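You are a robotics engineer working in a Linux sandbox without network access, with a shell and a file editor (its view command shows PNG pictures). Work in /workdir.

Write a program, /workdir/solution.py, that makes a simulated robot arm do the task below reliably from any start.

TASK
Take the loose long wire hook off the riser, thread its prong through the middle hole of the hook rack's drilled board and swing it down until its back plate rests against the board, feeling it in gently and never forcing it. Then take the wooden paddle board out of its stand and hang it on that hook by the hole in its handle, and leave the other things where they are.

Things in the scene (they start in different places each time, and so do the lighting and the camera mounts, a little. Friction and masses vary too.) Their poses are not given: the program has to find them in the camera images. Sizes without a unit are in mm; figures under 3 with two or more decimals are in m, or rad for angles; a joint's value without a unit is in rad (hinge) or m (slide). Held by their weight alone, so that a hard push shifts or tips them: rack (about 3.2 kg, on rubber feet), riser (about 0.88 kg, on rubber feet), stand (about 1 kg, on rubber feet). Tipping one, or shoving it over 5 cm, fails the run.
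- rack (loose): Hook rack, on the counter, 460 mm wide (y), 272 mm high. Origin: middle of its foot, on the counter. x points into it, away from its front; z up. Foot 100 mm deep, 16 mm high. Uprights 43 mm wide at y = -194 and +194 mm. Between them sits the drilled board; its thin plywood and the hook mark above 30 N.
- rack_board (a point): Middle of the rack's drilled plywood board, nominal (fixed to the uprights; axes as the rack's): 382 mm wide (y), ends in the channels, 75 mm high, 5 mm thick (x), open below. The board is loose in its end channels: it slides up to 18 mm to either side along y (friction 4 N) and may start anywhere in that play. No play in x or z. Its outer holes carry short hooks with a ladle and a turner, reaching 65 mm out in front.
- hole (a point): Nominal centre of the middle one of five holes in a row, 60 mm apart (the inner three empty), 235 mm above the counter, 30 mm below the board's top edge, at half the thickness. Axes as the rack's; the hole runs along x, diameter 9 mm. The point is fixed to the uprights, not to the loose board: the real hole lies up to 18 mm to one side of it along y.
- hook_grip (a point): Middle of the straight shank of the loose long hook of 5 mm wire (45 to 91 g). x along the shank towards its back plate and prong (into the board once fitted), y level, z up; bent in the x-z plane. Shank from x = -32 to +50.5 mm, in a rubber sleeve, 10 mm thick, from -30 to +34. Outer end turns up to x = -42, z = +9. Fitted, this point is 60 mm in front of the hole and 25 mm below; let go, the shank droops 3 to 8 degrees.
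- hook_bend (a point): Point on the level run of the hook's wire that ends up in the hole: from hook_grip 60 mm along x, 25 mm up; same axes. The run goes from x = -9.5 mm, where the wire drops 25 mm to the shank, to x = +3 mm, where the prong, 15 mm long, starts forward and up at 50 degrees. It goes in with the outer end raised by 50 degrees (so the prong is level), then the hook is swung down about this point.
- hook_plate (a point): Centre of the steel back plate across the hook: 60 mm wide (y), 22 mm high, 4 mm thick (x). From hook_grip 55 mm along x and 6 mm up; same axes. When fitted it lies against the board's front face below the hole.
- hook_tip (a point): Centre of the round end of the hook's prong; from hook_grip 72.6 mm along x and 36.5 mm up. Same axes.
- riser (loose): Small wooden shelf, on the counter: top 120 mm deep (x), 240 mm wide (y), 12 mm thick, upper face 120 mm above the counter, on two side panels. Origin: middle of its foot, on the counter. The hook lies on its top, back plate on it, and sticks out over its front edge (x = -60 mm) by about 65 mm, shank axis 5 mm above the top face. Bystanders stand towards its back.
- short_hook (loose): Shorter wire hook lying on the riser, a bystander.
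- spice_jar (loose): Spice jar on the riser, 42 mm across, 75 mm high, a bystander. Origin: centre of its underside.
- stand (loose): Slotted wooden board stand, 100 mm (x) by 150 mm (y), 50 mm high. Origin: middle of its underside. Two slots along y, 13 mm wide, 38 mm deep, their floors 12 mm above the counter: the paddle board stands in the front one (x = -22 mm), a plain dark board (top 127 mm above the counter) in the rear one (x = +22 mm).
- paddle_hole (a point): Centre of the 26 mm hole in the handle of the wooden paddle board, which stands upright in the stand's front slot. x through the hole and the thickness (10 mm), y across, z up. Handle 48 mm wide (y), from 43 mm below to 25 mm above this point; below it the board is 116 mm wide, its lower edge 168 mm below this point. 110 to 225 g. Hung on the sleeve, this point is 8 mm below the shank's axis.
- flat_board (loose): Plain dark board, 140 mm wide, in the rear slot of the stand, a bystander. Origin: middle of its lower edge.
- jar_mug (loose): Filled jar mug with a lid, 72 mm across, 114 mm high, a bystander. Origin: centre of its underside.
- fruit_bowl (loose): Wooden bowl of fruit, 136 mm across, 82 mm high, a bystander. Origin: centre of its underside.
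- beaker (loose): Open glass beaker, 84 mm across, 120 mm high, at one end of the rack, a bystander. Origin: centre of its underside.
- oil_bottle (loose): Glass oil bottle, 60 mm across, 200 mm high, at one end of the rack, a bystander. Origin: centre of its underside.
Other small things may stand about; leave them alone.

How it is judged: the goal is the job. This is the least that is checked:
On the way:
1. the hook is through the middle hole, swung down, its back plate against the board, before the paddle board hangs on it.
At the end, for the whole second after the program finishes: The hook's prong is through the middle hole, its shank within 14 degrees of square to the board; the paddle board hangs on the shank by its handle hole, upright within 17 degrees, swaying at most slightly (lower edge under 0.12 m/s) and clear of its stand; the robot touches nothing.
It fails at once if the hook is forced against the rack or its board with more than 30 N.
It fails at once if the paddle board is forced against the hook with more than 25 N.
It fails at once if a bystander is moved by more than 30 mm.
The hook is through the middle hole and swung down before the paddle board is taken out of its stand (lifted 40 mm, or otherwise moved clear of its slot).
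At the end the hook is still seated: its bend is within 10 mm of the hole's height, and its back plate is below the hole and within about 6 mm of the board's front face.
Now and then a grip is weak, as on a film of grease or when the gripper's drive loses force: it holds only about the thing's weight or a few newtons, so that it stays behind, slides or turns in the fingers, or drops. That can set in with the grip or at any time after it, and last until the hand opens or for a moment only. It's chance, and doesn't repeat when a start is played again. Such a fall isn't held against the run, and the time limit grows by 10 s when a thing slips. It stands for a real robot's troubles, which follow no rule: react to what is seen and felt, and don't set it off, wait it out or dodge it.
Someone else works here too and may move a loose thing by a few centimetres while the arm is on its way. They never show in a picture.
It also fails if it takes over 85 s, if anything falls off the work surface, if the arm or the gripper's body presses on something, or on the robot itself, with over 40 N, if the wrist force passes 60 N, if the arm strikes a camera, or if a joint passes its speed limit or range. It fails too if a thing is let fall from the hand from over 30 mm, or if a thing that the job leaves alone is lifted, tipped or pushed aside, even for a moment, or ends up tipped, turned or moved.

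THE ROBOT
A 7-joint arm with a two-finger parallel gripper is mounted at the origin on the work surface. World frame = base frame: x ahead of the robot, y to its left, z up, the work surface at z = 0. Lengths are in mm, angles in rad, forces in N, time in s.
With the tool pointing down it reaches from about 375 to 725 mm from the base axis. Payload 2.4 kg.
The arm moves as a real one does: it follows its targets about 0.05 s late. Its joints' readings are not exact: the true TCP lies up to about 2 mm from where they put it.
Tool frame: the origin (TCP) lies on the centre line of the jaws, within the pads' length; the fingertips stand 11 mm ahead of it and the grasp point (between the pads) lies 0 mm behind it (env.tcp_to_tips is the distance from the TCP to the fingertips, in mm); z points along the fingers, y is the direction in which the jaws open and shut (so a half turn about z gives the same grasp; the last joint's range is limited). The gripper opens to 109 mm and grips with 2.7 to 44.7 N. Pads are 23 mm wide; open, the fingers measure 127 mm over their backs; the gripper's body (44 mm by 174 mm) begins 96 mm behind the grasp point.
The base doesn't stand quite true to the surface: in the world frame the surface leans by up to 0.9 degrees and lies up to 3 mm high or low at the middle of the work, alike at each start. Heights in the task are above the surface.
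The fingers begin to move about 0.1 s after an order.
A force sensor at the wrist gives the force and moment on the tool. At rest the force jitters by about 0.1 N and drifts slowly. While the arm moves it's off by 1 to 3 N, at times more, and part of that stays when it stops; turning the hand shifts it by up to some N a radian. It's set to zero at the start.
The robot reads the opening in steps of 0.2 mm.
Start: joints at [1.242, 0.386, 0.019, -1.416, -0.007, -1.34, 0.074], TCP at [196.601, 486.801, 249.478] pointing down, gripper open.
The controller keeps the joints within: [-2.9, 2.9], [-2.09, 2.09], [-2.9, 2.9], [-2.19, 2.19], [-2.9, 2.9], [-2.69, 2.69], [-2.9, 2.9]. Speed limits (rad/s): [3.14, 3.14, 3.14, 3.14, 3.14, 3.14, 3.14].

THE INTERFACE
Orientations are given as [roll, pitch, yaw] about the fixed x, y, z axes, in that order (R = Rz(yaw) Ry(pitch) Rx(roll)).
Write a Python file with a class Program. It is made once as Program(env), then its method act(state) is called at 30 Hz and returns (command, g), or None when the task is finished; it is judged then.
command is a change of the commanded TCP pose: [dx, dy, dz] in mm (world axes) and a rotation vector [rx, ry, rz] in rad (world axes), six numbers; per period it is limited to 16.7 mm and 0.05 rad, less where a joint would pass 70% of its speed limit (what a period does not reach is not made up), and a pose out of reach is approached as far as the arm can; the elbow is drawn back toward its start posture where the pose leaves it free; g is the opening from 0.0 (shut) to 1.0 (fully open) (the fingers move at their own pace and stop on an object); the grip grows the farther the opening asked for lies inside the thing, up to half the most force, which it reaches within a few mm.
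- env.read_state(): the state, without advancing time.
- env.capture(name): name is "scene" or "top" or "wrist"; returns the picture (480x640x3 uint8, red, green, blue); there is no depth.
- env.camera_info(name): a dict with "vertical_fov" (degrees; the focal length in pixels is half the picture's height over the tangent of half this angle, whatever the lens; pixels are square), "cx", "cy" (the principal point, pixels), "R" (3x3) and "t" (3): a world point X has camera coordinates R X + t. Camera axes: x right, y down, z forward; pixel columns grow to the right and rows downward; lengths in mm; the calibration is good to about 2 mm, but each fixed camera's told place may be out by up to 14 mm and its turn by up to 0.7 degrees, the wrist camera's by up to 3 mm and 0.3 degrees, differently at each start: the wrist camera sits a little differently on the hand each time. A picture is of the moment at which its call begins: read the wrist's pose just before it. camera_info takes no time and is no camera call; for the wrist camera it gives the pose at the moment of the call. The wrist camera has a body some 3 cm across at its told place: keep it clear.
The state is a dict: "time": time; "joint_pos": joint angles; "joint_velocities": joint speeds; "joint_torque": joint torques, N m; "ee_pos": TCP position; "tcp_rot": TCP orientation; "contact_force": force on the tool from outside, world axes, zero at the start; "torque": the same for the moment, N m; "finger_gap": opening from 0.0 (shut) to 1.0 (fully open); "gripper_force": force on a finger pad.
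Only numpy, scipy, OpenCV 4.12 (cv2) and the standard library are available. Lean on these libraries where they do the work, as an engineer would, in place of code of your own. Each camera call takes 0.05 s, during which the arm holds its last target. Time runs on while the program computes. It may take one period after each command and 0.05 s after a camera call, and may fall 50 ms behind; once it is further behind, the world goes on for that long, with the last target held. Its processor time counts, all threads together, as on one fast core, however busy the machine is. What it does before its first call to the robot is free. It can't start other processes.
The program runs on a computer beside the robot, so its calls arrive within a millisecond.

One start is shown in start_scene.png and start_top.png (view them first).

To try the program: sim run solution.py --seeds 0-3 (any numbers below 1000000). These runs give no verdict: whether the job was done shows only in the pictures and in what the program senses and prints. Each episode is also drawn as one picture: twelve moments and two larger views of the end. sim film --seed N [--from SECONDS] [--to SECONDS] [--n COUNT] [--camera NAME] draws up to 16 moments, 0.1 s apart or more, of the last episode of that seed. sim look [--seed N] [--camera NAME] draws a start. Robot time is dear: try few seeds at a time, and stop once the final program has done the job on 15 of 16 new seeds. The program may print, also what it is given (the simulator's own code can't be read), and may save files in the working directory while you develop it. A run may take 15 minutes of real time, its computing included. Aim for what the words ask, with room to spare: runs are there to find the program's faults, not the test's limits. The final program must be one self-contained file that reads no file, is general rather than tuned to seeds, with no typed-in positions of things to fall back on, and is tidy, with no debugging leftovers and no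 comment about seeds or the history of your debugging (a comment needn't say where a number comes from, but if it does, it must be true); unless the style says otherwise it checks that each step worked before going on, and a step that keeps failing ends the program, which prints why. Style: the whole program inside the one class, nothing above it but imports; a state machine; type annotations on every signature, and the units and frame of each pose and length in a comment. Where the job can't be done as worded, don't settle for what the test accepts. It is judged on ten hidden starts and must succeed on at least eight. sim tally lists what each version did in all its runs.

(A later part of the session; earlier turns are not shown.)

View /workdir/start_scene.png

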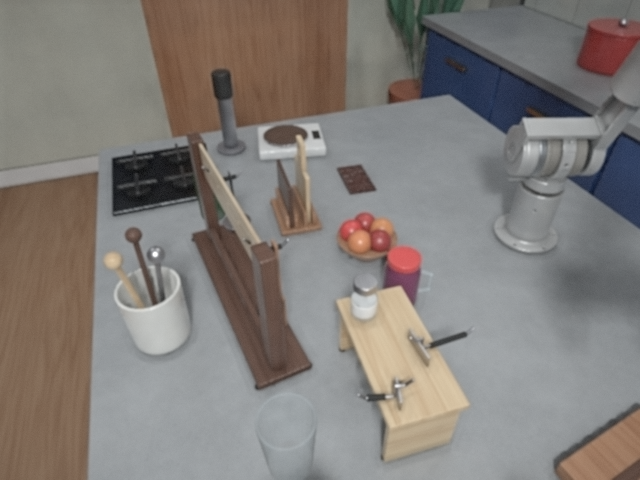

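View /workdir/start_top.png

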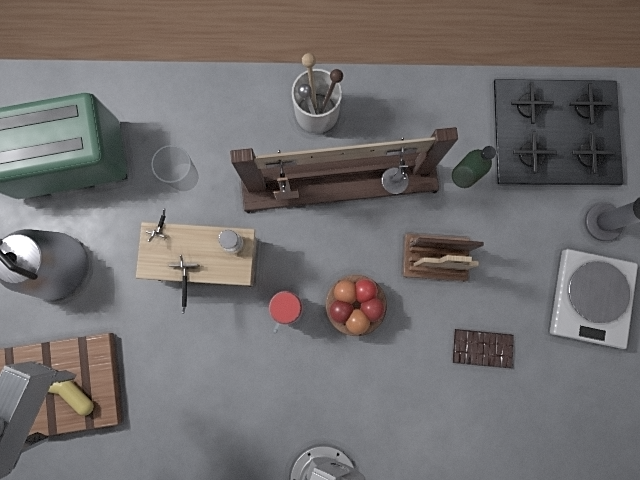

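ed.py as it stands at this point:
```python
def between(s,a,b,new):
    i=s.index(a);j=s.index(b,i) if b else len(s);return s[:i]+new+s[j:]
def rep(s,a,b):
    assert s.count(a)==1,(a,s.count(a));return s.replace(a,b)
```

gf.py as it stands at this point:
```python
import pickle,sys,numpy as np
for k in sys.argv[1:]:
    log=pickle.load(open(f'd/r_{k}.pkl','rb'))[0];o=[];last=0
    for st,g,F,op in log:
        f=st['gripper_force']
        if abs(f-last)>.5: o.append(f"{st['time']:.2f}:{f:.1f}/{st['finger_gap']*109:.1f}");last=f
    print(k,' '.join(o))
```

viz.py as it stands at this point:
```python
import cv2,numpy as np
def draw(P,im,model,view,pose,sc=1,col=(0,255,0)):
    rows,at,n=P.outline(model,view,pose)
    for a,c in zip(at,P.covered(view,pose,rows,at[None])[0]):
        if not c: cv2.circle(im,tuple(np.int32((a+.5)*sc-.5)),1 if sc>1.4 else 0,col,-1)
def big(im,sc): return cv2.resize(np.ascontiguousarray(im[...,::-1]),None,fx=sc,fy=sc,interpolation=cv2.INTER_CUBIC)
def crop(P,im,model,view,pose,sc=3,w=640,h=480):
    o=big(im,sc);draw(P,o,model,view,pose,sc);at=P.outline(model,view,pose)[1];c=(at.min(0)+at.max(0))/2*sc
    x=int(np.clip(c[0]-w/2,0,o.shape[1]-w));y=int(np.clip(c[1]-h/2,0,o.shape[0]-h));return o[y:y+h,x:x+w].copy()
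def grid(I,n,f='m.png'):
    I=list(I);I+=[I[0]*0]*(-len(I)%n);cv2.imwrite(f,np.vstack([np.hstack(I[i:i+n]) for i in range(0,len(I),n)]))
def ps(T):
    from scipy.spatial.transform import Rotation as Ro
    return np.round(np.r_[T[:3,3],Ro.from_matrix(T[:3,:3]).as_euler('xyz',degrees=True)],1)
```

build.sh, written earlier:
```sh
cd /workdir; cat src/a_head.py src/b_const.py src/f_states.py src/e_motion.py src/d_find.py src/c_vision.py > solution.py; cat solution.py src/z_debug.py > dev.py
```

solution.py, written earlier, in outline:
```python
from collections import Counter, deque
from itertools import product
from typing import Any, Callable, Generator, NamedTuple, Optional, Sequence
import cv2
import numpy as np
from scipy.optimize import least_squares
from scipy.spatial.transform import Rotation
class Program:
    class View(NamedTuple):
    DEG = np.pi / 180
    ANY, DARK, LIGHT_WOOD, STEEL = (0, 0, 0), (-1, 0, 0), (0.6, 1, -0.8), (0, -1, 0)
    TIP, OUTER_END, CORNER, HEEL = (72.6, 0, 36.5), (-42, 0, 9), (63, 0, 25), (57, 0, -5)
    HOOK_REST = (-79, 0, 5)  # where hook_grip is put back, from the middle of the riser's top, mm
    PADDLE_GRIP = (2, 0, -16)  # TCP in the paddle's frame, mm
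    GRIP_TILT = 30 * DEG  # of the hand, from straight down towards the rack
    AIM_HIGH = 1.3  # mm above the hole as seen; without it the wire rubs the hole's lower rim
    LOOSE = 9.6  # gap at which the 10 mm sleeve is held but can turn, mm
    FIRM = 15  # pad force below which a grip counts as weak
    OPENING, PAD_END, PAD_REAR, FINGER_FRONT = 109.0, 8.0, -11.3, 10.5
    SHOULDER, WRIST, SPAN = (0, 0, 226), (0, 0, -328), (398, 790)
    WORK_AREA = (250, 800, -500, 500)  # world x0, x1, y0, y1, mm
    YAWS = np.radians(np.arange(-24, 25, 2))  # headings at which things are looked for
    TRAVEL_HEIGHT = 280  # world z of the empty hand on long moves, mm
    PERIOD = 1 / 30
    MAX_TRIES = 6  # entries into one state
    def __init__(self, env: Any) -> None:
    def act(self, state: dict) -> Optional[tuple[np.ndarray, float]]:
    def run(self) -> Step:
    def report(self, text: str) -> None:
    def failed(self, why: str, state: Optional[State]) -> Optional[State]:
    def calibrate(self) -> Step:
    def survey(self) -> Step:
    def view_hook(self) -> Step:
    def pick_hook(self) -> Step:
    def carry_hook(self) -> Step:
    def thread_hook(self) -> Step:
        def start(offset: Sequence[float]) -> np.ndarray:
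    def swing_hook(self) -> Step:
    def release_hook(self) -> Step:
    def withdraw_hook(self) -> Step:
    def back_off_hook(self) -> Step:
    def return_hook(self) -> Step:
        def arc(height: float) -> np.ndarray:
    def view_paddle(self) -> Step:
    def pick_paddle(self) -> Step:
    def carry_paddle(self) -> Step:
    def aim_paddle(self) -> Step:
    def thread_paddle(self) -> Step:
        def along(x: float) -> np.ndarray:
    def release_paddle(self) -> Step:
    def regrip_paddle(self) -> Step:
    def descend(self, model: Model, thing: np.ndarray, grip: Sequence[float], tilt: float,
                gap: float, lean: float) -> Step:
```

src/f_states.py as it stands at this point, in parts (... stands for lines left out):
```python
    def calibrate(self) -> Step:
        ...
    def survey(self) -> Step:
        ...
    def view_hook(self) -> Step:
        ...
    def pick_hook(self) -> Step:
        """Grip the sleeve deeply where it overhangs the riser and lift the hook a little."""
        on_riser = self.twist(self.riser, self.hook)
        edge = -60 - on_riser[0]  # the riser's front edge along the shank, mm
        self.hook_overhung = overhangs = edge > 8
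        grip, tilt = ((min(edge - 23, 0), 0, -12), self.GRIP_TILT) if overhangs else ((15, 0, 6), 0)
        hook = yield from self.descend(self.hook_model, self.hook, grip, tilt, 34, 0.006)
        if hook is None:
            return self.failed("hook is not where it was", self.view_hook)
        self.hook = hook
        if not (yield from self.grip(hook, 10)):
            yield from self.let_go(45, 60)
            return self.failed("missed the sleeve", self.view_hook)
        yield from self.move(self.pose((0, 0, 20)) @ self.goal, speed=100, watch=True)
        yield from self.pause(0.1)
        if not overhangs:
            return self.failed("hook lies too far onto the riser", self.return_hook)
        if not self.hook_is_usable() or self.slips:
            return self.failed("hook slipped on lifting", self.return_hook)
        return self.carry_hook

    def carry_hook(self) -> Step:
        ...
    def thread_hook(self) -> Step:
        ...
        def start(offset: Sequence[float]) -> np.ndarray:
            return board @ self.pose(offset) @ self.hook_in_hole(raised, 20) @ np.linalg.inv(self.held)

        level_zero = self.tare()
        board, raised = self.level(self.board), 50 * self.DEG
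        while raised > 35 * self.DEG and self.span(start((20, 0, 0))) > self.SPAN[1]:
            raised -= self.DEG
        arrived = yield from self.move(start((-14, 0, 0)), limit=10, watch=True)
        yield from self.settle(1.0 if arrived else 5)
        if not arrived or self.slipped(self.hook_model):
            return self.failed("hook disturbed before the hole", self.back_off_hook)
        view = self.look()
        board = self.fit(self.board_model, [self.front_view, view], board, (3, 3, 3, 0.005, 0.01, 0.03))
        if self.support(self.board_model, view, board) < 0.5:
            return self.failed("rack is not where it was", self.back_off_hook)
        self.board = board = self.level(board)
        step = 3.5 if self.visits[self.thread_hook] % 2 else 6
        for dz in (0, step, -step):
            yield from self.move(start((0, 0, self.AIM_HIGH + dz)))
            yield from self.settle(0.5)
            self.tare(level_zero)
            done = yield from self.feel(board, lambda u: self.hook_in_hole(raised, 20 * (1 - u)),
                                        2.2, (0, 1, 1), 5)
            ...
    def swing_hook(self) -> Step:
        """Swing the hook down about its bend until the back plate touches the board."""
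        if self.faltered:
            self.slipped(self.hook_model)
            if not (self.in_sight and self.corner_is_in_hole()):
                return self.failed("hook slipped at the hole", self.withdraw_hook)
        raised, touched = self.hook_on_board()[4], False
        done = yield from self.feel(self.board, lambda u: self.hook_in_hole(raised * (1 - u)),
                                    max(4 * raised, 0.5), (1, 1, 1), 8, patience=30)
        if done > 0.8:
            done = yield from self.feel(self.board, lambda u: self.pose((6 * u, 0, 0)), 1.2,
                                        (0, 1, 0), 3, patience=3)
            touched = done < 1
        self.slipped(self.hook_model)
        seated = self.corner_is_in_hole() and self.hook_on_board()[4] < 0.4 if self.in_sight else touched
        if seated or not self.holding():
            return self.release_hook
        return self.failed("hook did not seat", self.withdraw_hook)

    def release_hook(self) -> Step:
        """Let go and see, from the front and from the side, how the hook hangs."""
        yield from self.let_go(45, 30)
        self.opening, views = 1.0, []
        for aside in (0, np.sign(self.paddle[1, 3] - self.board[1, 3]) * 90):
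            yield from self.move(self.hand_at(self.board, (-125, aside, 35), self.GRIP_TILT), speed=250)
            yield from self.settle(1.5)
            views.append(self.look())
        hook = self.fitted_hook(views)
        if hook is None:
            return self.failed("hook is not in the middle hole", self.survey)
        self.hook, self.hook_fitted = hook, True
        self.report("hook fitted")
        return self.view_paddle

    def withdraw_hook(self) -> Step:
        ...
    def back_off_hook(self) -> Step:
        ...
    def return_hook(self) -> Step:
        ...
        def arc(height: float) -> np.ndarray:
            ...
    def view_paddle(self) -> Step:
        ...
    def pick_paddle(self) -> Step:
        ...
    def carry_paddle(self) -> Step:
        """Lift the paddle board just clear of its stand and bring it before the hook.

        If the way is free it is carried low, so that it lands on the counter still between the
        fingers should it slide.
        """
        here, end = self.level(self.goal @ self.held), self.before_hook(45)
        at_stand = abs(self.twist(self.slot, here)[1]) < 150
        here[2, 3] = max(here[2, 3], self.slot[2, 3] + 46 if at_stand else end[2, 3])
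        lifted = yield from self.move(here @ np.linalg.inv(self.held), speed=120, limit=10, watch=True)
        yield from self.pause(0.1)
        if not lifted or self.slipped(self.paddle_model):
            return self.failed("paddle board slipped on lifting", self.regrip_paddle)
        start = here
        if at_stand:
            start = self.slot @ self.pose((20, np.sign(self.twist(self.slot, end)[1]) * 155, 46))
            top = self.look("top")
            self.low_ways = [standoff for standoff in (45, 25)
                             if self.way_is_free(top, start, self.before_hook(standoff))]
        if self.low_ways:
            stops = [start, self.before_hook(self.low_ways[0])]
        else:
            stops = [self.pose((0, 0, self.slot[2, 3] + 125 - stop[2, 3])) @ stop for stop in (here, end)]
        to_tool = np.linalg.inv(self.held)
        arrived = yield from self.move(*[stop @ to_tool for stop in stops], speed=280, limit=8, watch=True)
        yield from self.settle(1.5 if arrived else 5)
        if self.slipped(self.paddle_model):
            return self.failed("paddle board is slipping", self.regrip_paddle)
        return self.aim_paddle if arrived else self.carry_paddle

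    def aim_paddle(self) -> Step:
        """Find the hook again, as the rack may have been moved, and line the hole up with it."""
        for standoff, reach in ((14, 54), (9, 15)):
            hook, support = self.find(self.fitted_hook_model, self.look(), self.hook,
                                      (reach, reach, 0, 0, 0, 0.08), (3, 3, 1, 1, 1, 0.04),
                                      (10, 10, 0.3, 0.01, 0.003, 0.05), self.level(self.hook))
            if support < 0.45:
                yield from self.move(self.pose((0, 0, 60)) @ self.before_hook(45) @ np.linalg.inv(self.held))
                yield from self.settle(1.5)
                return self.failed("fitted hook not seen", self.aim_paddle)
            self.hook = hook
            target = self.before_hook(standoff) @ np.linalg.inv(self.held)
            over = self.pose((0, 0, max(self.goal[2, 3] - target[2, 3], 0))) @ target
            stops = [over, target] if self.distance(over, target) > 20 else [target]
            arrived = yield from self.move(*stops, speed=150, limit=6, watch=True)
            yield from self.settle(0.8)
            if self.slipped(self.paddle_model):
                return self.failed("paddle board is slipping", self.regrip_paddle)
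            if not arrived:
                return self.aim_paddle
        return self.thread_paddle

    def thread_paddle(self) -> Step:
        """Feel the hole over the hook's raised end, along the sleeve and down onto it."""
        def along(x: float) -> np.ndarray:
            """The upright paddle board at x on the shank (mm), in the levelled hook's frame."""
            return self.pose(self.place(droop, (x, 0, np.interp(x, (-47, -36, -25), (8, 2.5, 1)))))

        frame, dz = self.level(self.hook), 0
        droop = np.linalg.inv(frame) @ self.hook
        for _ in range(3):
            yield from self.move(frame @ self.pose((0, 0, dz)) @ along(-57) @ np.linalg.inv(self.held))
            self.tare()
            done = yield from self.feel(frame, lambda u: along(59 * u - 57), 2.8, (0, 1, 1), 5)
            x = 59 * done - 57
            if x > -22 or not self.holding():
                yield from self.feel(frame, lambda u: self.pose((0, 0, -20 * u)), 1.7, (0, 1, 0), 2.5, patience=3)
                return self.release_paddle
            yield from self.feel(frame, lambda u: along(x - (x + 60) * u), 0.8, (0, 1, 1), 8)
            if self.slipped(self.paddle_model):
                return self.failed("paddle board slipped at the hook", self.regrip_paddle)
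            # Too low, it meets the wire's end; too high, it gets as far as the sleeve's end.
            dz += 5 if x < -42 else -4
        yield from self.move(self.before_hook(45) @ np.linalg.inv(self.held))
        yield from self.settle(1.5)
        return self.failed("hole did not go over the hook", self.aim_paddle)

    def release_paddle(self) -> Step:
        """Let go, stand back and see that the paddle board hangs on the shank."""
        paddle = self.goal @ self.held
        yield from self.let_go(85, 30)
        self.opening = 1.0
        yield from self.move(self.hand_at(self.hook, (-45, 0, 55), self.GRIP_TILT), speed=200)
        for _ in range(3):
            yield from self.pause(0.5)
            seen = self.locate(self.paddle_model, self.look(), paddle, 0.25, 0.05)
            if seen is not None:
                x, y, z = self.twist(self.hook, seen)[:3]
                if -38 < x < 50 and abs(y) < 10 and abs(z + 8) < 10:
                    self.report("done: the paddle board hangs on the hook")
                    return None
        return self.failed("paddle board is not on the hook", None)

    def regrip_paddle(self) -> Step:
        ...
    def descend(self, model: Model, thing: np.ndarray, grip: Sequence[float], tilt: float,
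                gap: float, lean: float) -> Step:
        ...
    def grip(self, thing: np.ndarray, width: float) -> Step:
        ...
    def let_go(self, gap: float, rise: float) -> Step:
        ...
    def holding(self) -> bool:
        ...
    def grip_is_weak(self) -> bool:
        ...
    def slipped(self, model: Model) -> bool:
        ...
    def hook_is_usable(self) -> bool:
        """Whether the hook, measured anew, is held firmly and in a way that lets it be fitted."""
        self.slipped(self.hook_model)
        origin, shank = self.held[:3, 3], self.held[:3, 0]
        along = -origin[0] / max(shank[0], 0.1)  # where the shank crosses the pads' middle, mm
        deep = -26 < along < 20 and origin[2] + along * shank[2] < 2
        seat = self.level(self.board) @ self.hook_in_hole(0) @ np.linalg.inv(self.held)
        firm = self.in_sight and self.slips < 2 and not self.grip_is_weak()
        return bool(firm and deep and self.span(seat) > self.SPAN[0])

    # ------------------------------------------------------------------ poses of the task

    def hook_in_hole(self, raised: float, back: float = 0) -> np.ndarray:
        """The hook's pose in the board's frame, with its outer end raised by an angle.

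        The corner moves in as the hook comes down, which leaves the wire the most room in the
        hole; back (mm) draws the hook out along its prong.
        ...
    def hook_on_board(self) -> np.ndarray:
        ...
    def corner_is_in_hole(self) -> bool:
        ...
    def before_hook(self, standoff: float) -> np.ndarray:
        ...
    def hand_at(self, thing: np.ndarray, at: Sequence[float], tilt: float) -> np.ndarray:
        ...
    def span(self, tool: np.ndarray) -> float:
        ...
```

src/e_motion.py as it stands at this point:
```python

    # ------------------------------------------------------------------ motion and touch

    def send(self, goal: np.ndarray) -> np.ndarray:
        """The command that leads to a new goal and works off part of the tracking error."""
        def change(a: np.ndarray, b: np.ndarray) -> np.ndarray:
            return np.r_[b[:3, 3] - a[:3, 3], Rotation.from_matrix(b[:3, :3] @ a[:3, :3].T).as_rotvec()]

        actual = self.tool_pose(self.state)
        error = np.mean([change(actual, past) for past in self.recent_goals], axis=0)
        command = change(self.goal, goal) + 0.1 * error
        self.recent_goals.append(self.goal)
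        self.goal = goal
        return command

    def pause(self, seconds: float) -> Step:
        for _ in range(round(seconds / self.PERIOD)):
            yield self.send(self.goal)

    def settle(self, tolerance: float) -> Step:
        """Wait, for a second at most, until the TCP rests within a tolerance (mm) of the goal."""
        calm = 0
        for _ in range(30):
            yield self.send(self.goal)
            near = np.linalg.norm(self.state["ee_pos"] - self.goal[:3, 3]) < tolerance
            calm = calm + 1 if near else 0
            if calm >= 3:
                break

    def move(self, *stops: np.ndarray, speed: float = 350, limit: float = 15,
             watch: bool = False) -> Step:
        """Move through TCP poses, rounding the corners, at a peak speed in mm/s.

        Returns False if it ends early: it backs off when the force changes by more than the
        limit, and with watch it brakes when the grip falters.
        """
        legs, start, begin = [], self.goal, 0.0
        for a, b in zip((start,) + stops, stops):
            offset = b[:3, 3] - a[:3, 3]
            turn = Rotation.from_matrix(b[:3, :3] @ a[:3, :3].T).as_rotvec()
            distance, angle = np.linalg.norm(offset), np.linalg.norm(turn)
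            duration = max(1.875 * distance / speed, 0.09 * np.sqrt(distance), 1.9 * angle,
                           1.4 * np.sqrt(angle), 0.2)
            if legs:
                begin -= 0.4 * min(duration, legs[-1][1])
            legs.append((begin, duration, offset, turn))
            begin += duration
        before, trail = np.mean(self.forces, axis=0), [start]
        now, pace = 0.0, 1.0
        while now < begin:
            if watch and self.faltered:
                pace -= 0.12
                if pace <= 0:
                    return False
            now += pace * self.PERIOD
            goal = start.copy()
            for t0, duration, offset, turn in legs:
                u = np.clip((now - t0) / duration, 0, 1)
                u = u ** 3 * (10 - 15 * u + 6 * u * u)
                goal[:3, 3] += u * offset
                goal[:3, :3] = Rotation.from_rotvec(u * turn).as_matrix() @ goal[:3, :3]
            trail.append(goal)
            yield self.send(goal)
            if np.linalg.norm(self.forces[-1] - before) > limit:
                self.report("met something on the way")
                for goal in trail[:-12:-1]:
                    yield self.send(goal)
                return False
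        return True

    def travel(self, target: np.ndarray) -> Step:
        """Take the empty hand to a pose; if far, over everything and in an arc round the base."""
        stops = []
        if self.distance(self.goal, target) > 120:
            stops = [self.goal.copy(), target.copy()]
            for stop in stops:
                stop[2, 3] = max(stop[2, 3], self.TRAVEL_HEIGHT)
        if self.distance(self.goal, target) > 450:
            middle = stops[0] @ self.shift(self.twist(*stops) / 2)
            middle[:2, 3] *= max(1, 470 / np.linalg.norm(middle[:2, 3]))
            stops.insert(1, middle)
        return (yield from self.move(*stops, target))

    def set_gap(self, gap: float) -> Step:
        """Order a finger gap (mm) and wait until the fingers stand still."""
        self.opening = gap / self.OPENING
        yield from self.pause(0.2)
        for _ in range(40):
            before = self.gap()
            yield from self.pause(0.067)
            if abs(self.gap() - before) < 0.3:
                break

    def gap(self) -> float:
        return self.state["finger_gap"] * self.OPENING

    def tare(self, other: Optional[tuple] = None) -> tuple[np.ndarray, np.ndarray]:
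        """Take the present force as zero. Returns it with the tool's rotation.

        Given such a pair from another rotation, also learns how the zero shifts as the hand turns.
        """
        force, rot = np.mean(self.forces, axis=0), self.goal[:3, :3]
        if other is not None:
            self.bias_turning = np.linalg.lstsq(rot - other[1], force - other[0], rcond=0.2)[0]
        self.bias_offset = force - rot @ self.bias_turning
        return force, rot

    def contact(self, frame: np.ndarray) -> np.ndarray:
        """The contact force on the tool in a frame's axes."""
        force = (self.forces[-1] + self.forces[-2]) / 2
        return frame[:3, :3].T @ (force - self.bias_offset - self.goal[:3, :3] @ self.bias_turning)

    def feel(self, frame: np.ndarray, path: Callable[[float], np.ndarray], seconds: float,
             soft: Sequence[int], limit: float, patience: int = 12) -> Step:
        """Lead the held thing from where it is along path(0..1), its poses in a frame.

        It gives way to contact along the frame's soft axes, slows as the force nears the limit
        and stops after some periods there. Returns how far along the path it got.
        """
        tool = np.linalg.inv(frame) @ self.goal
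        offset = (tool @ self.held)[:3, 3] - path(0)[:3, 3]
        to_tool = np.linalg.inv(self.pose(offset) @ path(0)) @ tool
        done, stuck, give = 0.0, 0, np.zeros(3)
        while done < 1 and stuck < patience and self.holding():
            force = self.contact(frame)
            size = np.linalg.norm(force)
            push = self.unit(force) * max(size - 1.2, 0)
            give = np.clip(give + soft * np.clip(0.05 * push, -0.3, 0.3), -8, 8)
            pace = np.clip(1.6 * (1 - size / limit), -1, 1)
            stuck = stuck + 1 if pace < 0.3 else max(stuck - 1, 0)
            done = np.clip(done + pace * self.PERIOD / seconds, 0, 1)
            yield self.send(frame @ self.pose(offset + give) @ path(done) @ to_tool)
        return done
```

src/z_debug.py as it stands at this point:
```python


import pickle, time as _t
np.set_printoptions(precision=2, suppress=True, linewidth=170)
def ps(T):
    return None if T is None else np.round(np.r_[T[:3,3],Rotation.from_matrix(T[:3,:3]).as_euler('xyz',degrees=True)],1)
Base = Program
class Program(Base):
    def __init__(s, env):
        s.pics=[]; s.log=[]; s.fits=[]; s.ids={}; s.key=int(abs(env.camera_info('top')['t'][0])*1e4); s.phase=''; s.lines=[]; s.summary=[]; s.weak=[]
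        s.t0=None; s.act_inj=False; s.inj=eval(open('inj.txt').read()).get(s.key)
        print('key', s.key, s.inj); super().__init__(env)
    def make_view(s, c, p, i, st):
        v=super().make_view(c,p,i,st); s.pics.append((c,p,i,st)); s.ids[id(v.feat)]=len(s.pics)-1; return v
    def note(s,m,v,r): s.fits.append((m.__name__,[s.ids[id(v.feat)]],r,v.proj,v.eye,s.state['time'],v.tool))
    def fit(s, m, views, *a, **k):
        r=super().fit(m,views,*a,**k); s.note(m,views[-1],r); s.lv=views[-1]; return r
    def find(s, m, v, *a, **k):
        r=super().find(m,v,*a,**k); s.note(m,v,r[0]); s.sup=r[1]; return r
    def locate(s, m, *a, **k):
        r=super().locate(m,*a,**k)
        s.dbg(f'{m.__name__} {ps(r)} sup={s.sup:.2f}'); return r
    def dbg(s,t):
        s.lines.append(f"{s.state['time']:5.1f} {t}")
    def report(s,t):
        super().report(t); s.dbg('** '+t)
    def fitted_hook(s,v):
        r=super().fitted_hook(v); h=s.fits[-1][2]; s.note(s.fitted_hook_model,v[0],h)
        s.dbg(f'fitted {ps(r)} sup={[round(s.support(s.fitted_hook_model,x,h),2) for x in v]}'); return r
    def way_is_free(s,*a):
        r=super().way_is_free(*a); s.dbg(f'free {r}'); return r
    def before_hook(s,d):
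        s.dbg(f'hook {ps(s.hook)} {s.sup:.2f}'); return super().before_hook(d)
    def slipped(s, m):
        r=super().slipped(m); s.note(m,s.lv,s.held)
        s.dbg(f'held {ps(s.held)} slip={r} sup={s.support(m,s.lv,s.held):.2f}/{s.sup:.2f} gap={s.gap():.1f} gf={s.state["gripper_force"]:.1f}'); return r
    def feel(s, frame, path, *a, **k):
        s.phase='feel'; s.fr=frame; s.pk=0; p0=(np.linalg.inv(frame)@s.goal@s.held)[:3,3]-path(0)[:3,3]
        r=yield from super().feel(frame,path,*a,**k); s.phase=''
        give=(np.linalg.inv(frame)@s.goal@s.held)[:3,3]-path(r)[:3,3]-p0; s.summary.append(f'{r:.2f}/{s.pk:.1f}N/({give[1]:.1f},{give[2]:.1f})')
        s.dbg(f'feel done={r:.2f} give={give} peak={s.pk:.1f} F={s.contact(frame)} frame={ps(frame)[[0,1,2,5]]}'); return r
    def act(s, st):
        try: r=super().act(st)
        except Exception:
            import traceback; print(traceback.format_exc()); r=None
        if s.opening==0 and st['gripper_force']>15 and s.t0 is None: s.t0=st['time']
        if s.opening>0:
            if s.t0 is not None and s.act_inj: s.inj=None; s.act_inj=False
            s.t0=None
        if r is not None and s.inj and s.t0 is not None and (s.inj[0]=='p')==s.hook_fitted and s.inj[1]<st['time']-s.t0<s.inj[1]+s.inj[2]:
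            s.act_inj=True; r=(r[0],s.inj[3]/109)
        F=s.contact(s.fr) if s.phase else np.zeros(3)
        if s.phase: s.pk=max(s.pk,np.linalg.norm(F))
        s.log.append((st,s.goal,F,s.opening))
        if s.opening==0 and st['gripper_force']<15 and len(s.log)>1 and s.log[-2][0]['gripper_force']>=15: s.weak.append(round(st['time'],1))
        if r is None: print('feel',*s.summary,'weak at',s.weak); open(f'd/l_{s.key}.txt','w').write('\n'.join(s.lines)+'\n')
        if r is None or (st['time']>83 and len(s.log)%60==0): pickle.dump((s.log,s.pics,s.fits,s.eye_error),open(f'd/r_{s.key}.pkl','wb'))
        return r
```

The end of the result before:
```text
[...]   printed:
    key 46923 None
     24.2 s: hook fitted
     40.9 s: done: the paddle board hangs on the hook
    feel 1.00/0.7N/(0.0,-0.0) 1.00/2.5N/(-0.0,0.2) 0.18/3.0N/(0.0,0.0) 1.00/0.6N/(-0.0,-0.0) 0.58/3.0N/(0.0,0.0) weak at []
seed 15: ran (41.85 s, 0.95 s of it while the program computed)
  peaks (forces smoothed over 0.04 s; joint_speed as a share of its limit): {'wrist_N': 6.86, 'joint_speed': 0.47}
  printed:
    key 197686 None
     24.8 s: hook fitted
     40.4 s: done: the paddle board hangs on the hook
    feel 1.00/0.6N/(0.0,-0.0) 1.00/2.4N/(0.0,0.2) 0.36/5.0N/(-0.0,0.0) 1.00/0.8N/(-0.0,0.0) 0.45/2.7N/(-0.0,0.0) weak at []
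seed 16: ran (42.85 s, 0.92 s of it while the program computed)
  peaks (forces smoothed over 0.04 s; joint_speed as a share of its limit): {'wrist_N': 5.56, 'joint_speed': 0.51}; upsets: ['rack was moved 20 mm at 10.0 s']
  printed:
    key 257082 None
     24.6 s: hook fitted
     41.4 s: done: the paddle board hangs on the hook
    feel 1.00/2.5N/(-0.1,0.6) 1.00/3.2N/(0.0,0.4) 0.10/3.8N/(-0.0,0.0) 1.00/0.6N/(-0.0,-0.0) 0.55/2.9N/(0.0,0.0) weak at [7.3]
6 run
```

```bash
cd /workdir; python3 - <<'E'
from ed import *
s=open('src/f_states.py').read()
s=between(s,'        """Grip the sleeve deeply',"        hook = yield from self.descend",'''        """Grip the sleeve deeply where it overhangs the riser and lift the hook a little.

        With little overhang only its very end can be had, which does to pull it further out.
        """
        edge = -60 - self.twist(self.riser, self.hook)[0]  # the riser's front edge, hook frame, mm
        if edge < -13:
            return self.failed("the sleeve does not overhang the riser", None)
        self.hook_overhung = edge > 8
        grip, tilt = (edge - 16, 0, -8), 0
        if self.hook_overhung:
            grip, tilt = (min(edge - 23, 0), 0, -12), self.GRIP_TILT
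''')
s=rep(s,"        if not overhangs:\n","        if not self.hook_overhung:\n")
s=rep(s,"2.2, (0, 1, 1), 5)","2.2, (0, 1, 1), 5, watch=0.4)")
s=rep(s,"""        if seated or not self.holding():
            return self.release_hook
        return self.failed("hook did not seat", self.withdraw_hook)

    def release_hook(self) -> Step:
        \"\"\"Let go and see, from the front and from the side, how the hook hangs.\"\"\"
        yield from self.let_go(45, 30)
""","""        if self.holding() and not seated:
            return self.failed("hook did not seat", self.withdraw_hook)
        yield from self.let_go(45, 30)
        return self.check_hook

    def check_hook(self) -> Step:
        \"\"\"See, from the front and from the side, how the hook hangs.\"\"\"
""")
s=rep(s,"""            return self.failed("hook is not in the middle hole", self.survey)""","""            again = self.visits[self.check_hook] % 2
            return self.failed("hook not seen in the middle hole", self.check_hook if again else self.survey)""")
s=rep(s,"""        if self.slipped(self.paddle_model):
            return self.failed("paddle board is slipping", self.regrip_paddle)
        return self.aim_paddle if arrived else self.carry_paddle""","""        if not self.paddle_is_usable():
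            return self.failed("paddle board is slipping", self.regrip_paddle)
        return self.aim_paddle if arrived else self.carry_paddle""")
s=rep(s,"""            if self.slipped(self.paddle_model):
                return self.failed("paddle board is slipping", self.regrip_paddle)
            if not arrived:""","""            if not self.paddle_is_usable():
                return self.failed("paddle board is slipping", self.regrip_paddle)
            if not arrived:""")
s=rep(s,"""                yield from self.move(self.pose((0, 0, 60)) @ self.before_hook(45) @ np.linalg.inv(self.held))
""","""                back = self.pose((0, 0, 70)) @ self.before_hook(45)
                yield from self.move(back @ np.linalg.inv(self.held), limit=6)
""")
s=between(s,"            done = yield from self.feel(frame, lambda u: along(59","    def release_paddle",'''            done = yield from self.feel(frame, lambda u: along(59 * u - 57), 2.8, (0, 1, 1), 5, watch=0.2)
            x = 59 * done - 57
            self.slipped(self.paddle_model)
            # A paddle board that has slid down may have passed under the hook.
            threaded = self.twist(self.hook, self.goal @ self.held)[2] > -18
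            if threaded and x > (-22 if self.holding() else -40):
                yield from self.feel(frame, lambda u: self.pose((0, 0, -20 * u)), 1.7, (0, 1, 0), 2.5,
                                     patience=3)
                return self.release_paddle
            yield from self.feel(frame, lambda u: along(x - (x + 60) * u), 0.6 + 2 * done, (0, 1, 1), 8)
            if not self.paddle_is_usable():
                return self.failed("paddle board slipped at the hook", self.regrip_paddle)
            # Too low, it meets the wire's end; too high, it gets as far as the sleeve's end.
            dz = 0 if self.slips > slips else dz + (5 if x < -42 else -4)
        yield from self.move(self.before_hook(25) @ np.linalg.inv(self.held), limit=6)
        yield from self.settle(1.5)
        return self.failed("hole did not go over the hook", self.aim_paddle)

''')
s=rep(s,"""            yield from self.move(frame @ self.pose((0, 0, dz)) @ along(-57) @ np.linalg.inv(self.held))
            self.tare()
""","""            start, slips = frame @ self.pose((0, 0, dz)) @ along(-57), self.slips
            yield from self.move(start @ np.linalg.inv(self.held), speed=150, limit=6)
            self.tare()
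""")
s=rep(s,"    # ------------------------------------------------------------------ poses of the task",'''    def paddle_is_usable(self) -> bool:
        """Whether the paddle board, measured anew, is held firmly and about upright."""
        self.slipped(self.paddle_model)
        upright = (self.goal @ self.held)[2, 2] > np.cos(15 * self.DEG)
        return bool(self.grip_is_sound() and upright)

    def grip_is_sound(self) -> bool:
        """One slip is put up with, provided the grip is firm again."""
        return self.in_sight and self.slips < 2 and not self.grip_is_weak()

    # ------------------------------------------------------------------ poses of the task''')
s=rep(s,"""        firm = self.in_sight and self.slips < 2 and not self.grip_is_weak()
        return bool(firm and deep""","""        return bool(self.grip_is_sound() and deep""")
s=rep(s,"""                self.slipped(self.paddle_model)
                return self.carry_paddle""","""                self.slipped(self.paddle_model)
                self.slips = 0
                return self.carry_paddle""")
s=rep(s,"""        if not lifted or self.slipped(self.paddle_model):
            return self.failed("paddle board slipped on lifting\"""","""        if self.slipped(self.paddle_model) or not lifted:
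            return self.failed("paddle board slipped on lifting\"""")
open('src/f_states.py','w').write(s)
s=open('src/e_motion.py').read()
s=rep(s,"patience: int = 12) -> Step:","patience: int = 12, watch: float = 0) -> Step:")
s=rep(s,"and stops after some periods there. Returns how far along the path it got.","and stops after some periods there, or if the grip falters before path(watch).\n        Returns how far along the path it got.")
s=rep(s,"and self.holding():","and self.holding() and not (self.faltered and done < watch):")
open('src/e_motion.py','w').write(s)
s=open('src/z_debug.py').read()
s+='''    def pick_hook(s):
        if s.inj and s.inj[0]=='shift' and s.visits[s.pick_hook]==1:
            keep=s.riser; s.riser=s.riser@s.pose((-26,0,0)); r=yield from super().pick_hook(); s.riser=keep@s.pose((24,0,0)); s.inj=None
            return r
        return (yield from super().pick_hook())
'''
s=s.replace("if r is not None and s.inj and","if r is not None and s.inj and s.inj[0]!='shift' and")
open('src/z_debug.py','w').write(s)
E
sh build.sh; echo "{254012:('shift',),46923:('p',5.0,99,48.25),197686:('h',5.6,99,9.45)}" > inj.txt; sim run dev.py --seeds 11,14,15 | grep -v drawn; python3 gf.py 254012 46923 197686; grep -e True -e '\*\*' d/l_{254012,46923,197686}.txt
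```

```bash
cd /workdir; for s in $(seq 500 539); do sim look --seed $s --camera top; done | sed 's/picture: //' > looks.txt; cat > t9.py <<'E'
import pickle,glob,cv2,numpy as np
from solution import Program
from viz import *
np.set_printoptions(precision=2,suppress=True,linewidth=170)
P=Program.__new__(Program);P.eye_error=np.zeros(3);p=pickle.load(open('d/p1.pkl','rb'))[1][0]
ts=P.top_search;S=[];O=[];A=[]
def w(*a): r=ts(*a);S.append(r[1]);return r
P.top_search=w
for f in open('looks.txt').read().split():
    im=cv2.imread(f)[...,::-1].copy();v=P.make_view('top',im,p[2],p[3]);S.clear()
    r=P.spot_riser(v);h=P.spot_hook(v,r);b=P.spot_board(v);d=P.spot_paddle(v);A.append(S[:]+[x for T in (h,b,d) for x in (T[0,3],abs(T[1,3]),ps(T)[5])])
    o=big(im,1)
    for m,x in ((P.hook_model,h),(P.rack_model,b),(P.paddle_model,d)): draw(P,o,m,v,x,1)
    O.append(o[120:350,130:540])
A=np.array(A);print(A.min(0),A.max(0));grid(O,5)
E
python3 t9.py
```

View /workdir/m.png

```text
seed 11: ran (58.78 s, 1.07 s of it while the program computed)
  peaks (forces smoothed over 0.04 s; joint_speed as a share of its limit): {'wrist_N': 4.2, 'joint_speed': 0.74}
  printed:
    key 254012 ('shift',)
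      9.1 s: hook lies too far onto the riser; next: return_hook
     17.5 s: hook lies too far onto the riser; next: return_hook
     40.9 s: hook fitted
     57.4 s: done: the paddle board hangs on the hook
    feel 1.00/2.3N/(-0.0,-0.0) 1.00/1.3N/(0.0,0.0) 1.00/1.2N/(0.0,0.0) 1.00/2.9N/(0.2,0.3) 0.20/2.9N/(-0.0,0.0) 1.00/0.7N/(-0.0,-0.0) 0.49/2.8N/(0.0,-0.0) weak at []
seed 14: ran (47.79 s, 0.89 s of it while the program computed)
  peaks (forces smoothed over 0.04 s; joint_speed as a share of its limit): {'wrist_N': 4.99, 'joint_speed': 0.5}
  printed:
    key 46923 ('p', 5.0, 99, 48.25)
     24.2 s: hook fitted
     36.1 s: paddle board slipped at the hook; next: regrip_paddle
     46.4 s: done: the paddle board hangs on the hook
    feel 1.00/0.7N/(0.0,0.0) 1.00/2.4N/(-0.0,0.2) 0.18/3.1N/(0.0,0.0) 0.08/0.5N/(0.0,0.0) 1.00/2.7N/(-0.2,0.9) 1.00/1.0N/(0.0,0.0) 0.72/4.4N/(0.2,-0.5) 0.00/4.5N/(0.0,-0.0) weak at [30.6, 35.2]
seed 15: ran (59.09 s, 1.23 s of it while the program computed)
  peaks (forces smoothed over 0.04 s; joint_speed as a share of its limit): {'wrist_N': 6.96, 'joint_speed': 0.65}
  printed:
    key 197686 ('h', 5.6, 99, 9.45)
     14.2 s: hook disturbed before the hole; next: back_off_hook
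     14.8 s: hook is slipping; next: return_hook
     42.1 s: hook fitted
     57.7 s: done: the paddle board hangs on the hook
    feel 1.00/1.7N/(-0.0,0.0) 1.00/0.8N/(-0.0,-0.0) 1.00/2.0N/(-0.0,0.1) 0.27/4.1N/(0.1,0.0) 1.00/0.7N/(0.0,0.0) 0.46/2.6N/(-0.0,-0.0) weak at [13.8]
3 run
254012 8.52:22.4/9.4 10.85:0.0/11.0 16.88:22.4/9.4 19.07:0.0/11.0 24.45:22.4/8.9 38.05:0.0/10.5 46.13:22.4/47.9 55.13:0.0/49.5
46923 6.47:22.4/8.9 21.01:0.0/10.5 29.77:22.3/47.9 30.57:18.4/47.9 30.60:13.2/47.9 30.63:22.3/47.9 35.22:7.6/47.9 35.30:0.0/48.1 35.33:0.8/48.4 35.43:0.3/48.4 36.58:0.8/48.4 37.03:0.0/50.0 37.27:22.4/46.5 43.87:0.0/47.4
197686 8.10:22.4/8.7 13.84:4.4/9.2 13.88:3.6/9.4 13.91:2.7/9.4 20.17:0.0/11.2 24.93:22.4/8.9 39.27:0.0/10.5 47.12:22.4/47.9 55.42:0.0/49.5
d/l_254012.txt:  9.1 ** hook lies too far onto the riser; next: return_hook
d/l_254012.txt: 17.5 ** hook lies too far onto the riser; next: return_hook
d/l_254012.txt: 40.9 ** hook fitted
d/l_254012.txt: 47.1 free True
d/l_254012.txt: 47.1 free True
d/l_254012.txt: 57.4 ** done: the paddle board hangs on the hook
d/l_46923.txt: 24.2 ** hook fitted
d/l_46923.txt: 30.7 free True
d/l_46923.txt: 30.7 free True
d/l_46923.txt: 35.2 held [   3.    -0.3  -13.5 -178.5  -30.4   -0.3] slip=True sup=0.94/0.96 gap=47.9 gf=7.6
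d/l_46923.txt: 36.1 held [ -17.1   -1.2   24.2 -177.7  -29.3   -0.2] slip=True sup=0.96/0.96 gap=48.4 gf=0.1
d/l_46923.txt: 36.1 ** paddle board slipped at the hook; next: regrip_paddle
d/l_46923.txt: 36.9 held [ -17.1   -1.5   24.3 -176.6  -29.3   -0.2] slip=True sup=0.96/0.96 gap=48.4 gf=0.7
d/l_46923.txt: 37.4 held [ -10.7   -1.4   36.1 -177.4  -31.5   -0.7] slip=True sup=0.96/0.96 gap=46.1 gf=22.3
d/l_46923.txt: 46.4 ** done: the paddle board hangs on the hook
d/l_197686.txt: 14.2 ** hook disturbed before the hole; next: back_off_hook
d/l_197686.txt: 14.8 held [  -5.2    0.4   -4.8 -177.3  -67.    -1.8] slip=True sup=0.79/0.79 gap=9.6 gf=2.9
d/l_197686.txt: 14.8 ** hook is slipping; next: return_hook
d/l_197686.txt: 42.1 ** hook fitted
d/l_197686.txt: 48.1 free True
d/l_197686.txt: 48.1 free True
d/l_197686.txt: 57.7 ** done: the paddle board hangs on the hook
```

```text
[  0.84   0.3    0.75   0.9  384.   222.   -12.   636.     0.    -8.   444.05 234.47 -12.  ] [  0.93   0.65   0.99   0.97 452.   322.    12.   702.    60.     8.   500.21 308.94   8.  ]
```

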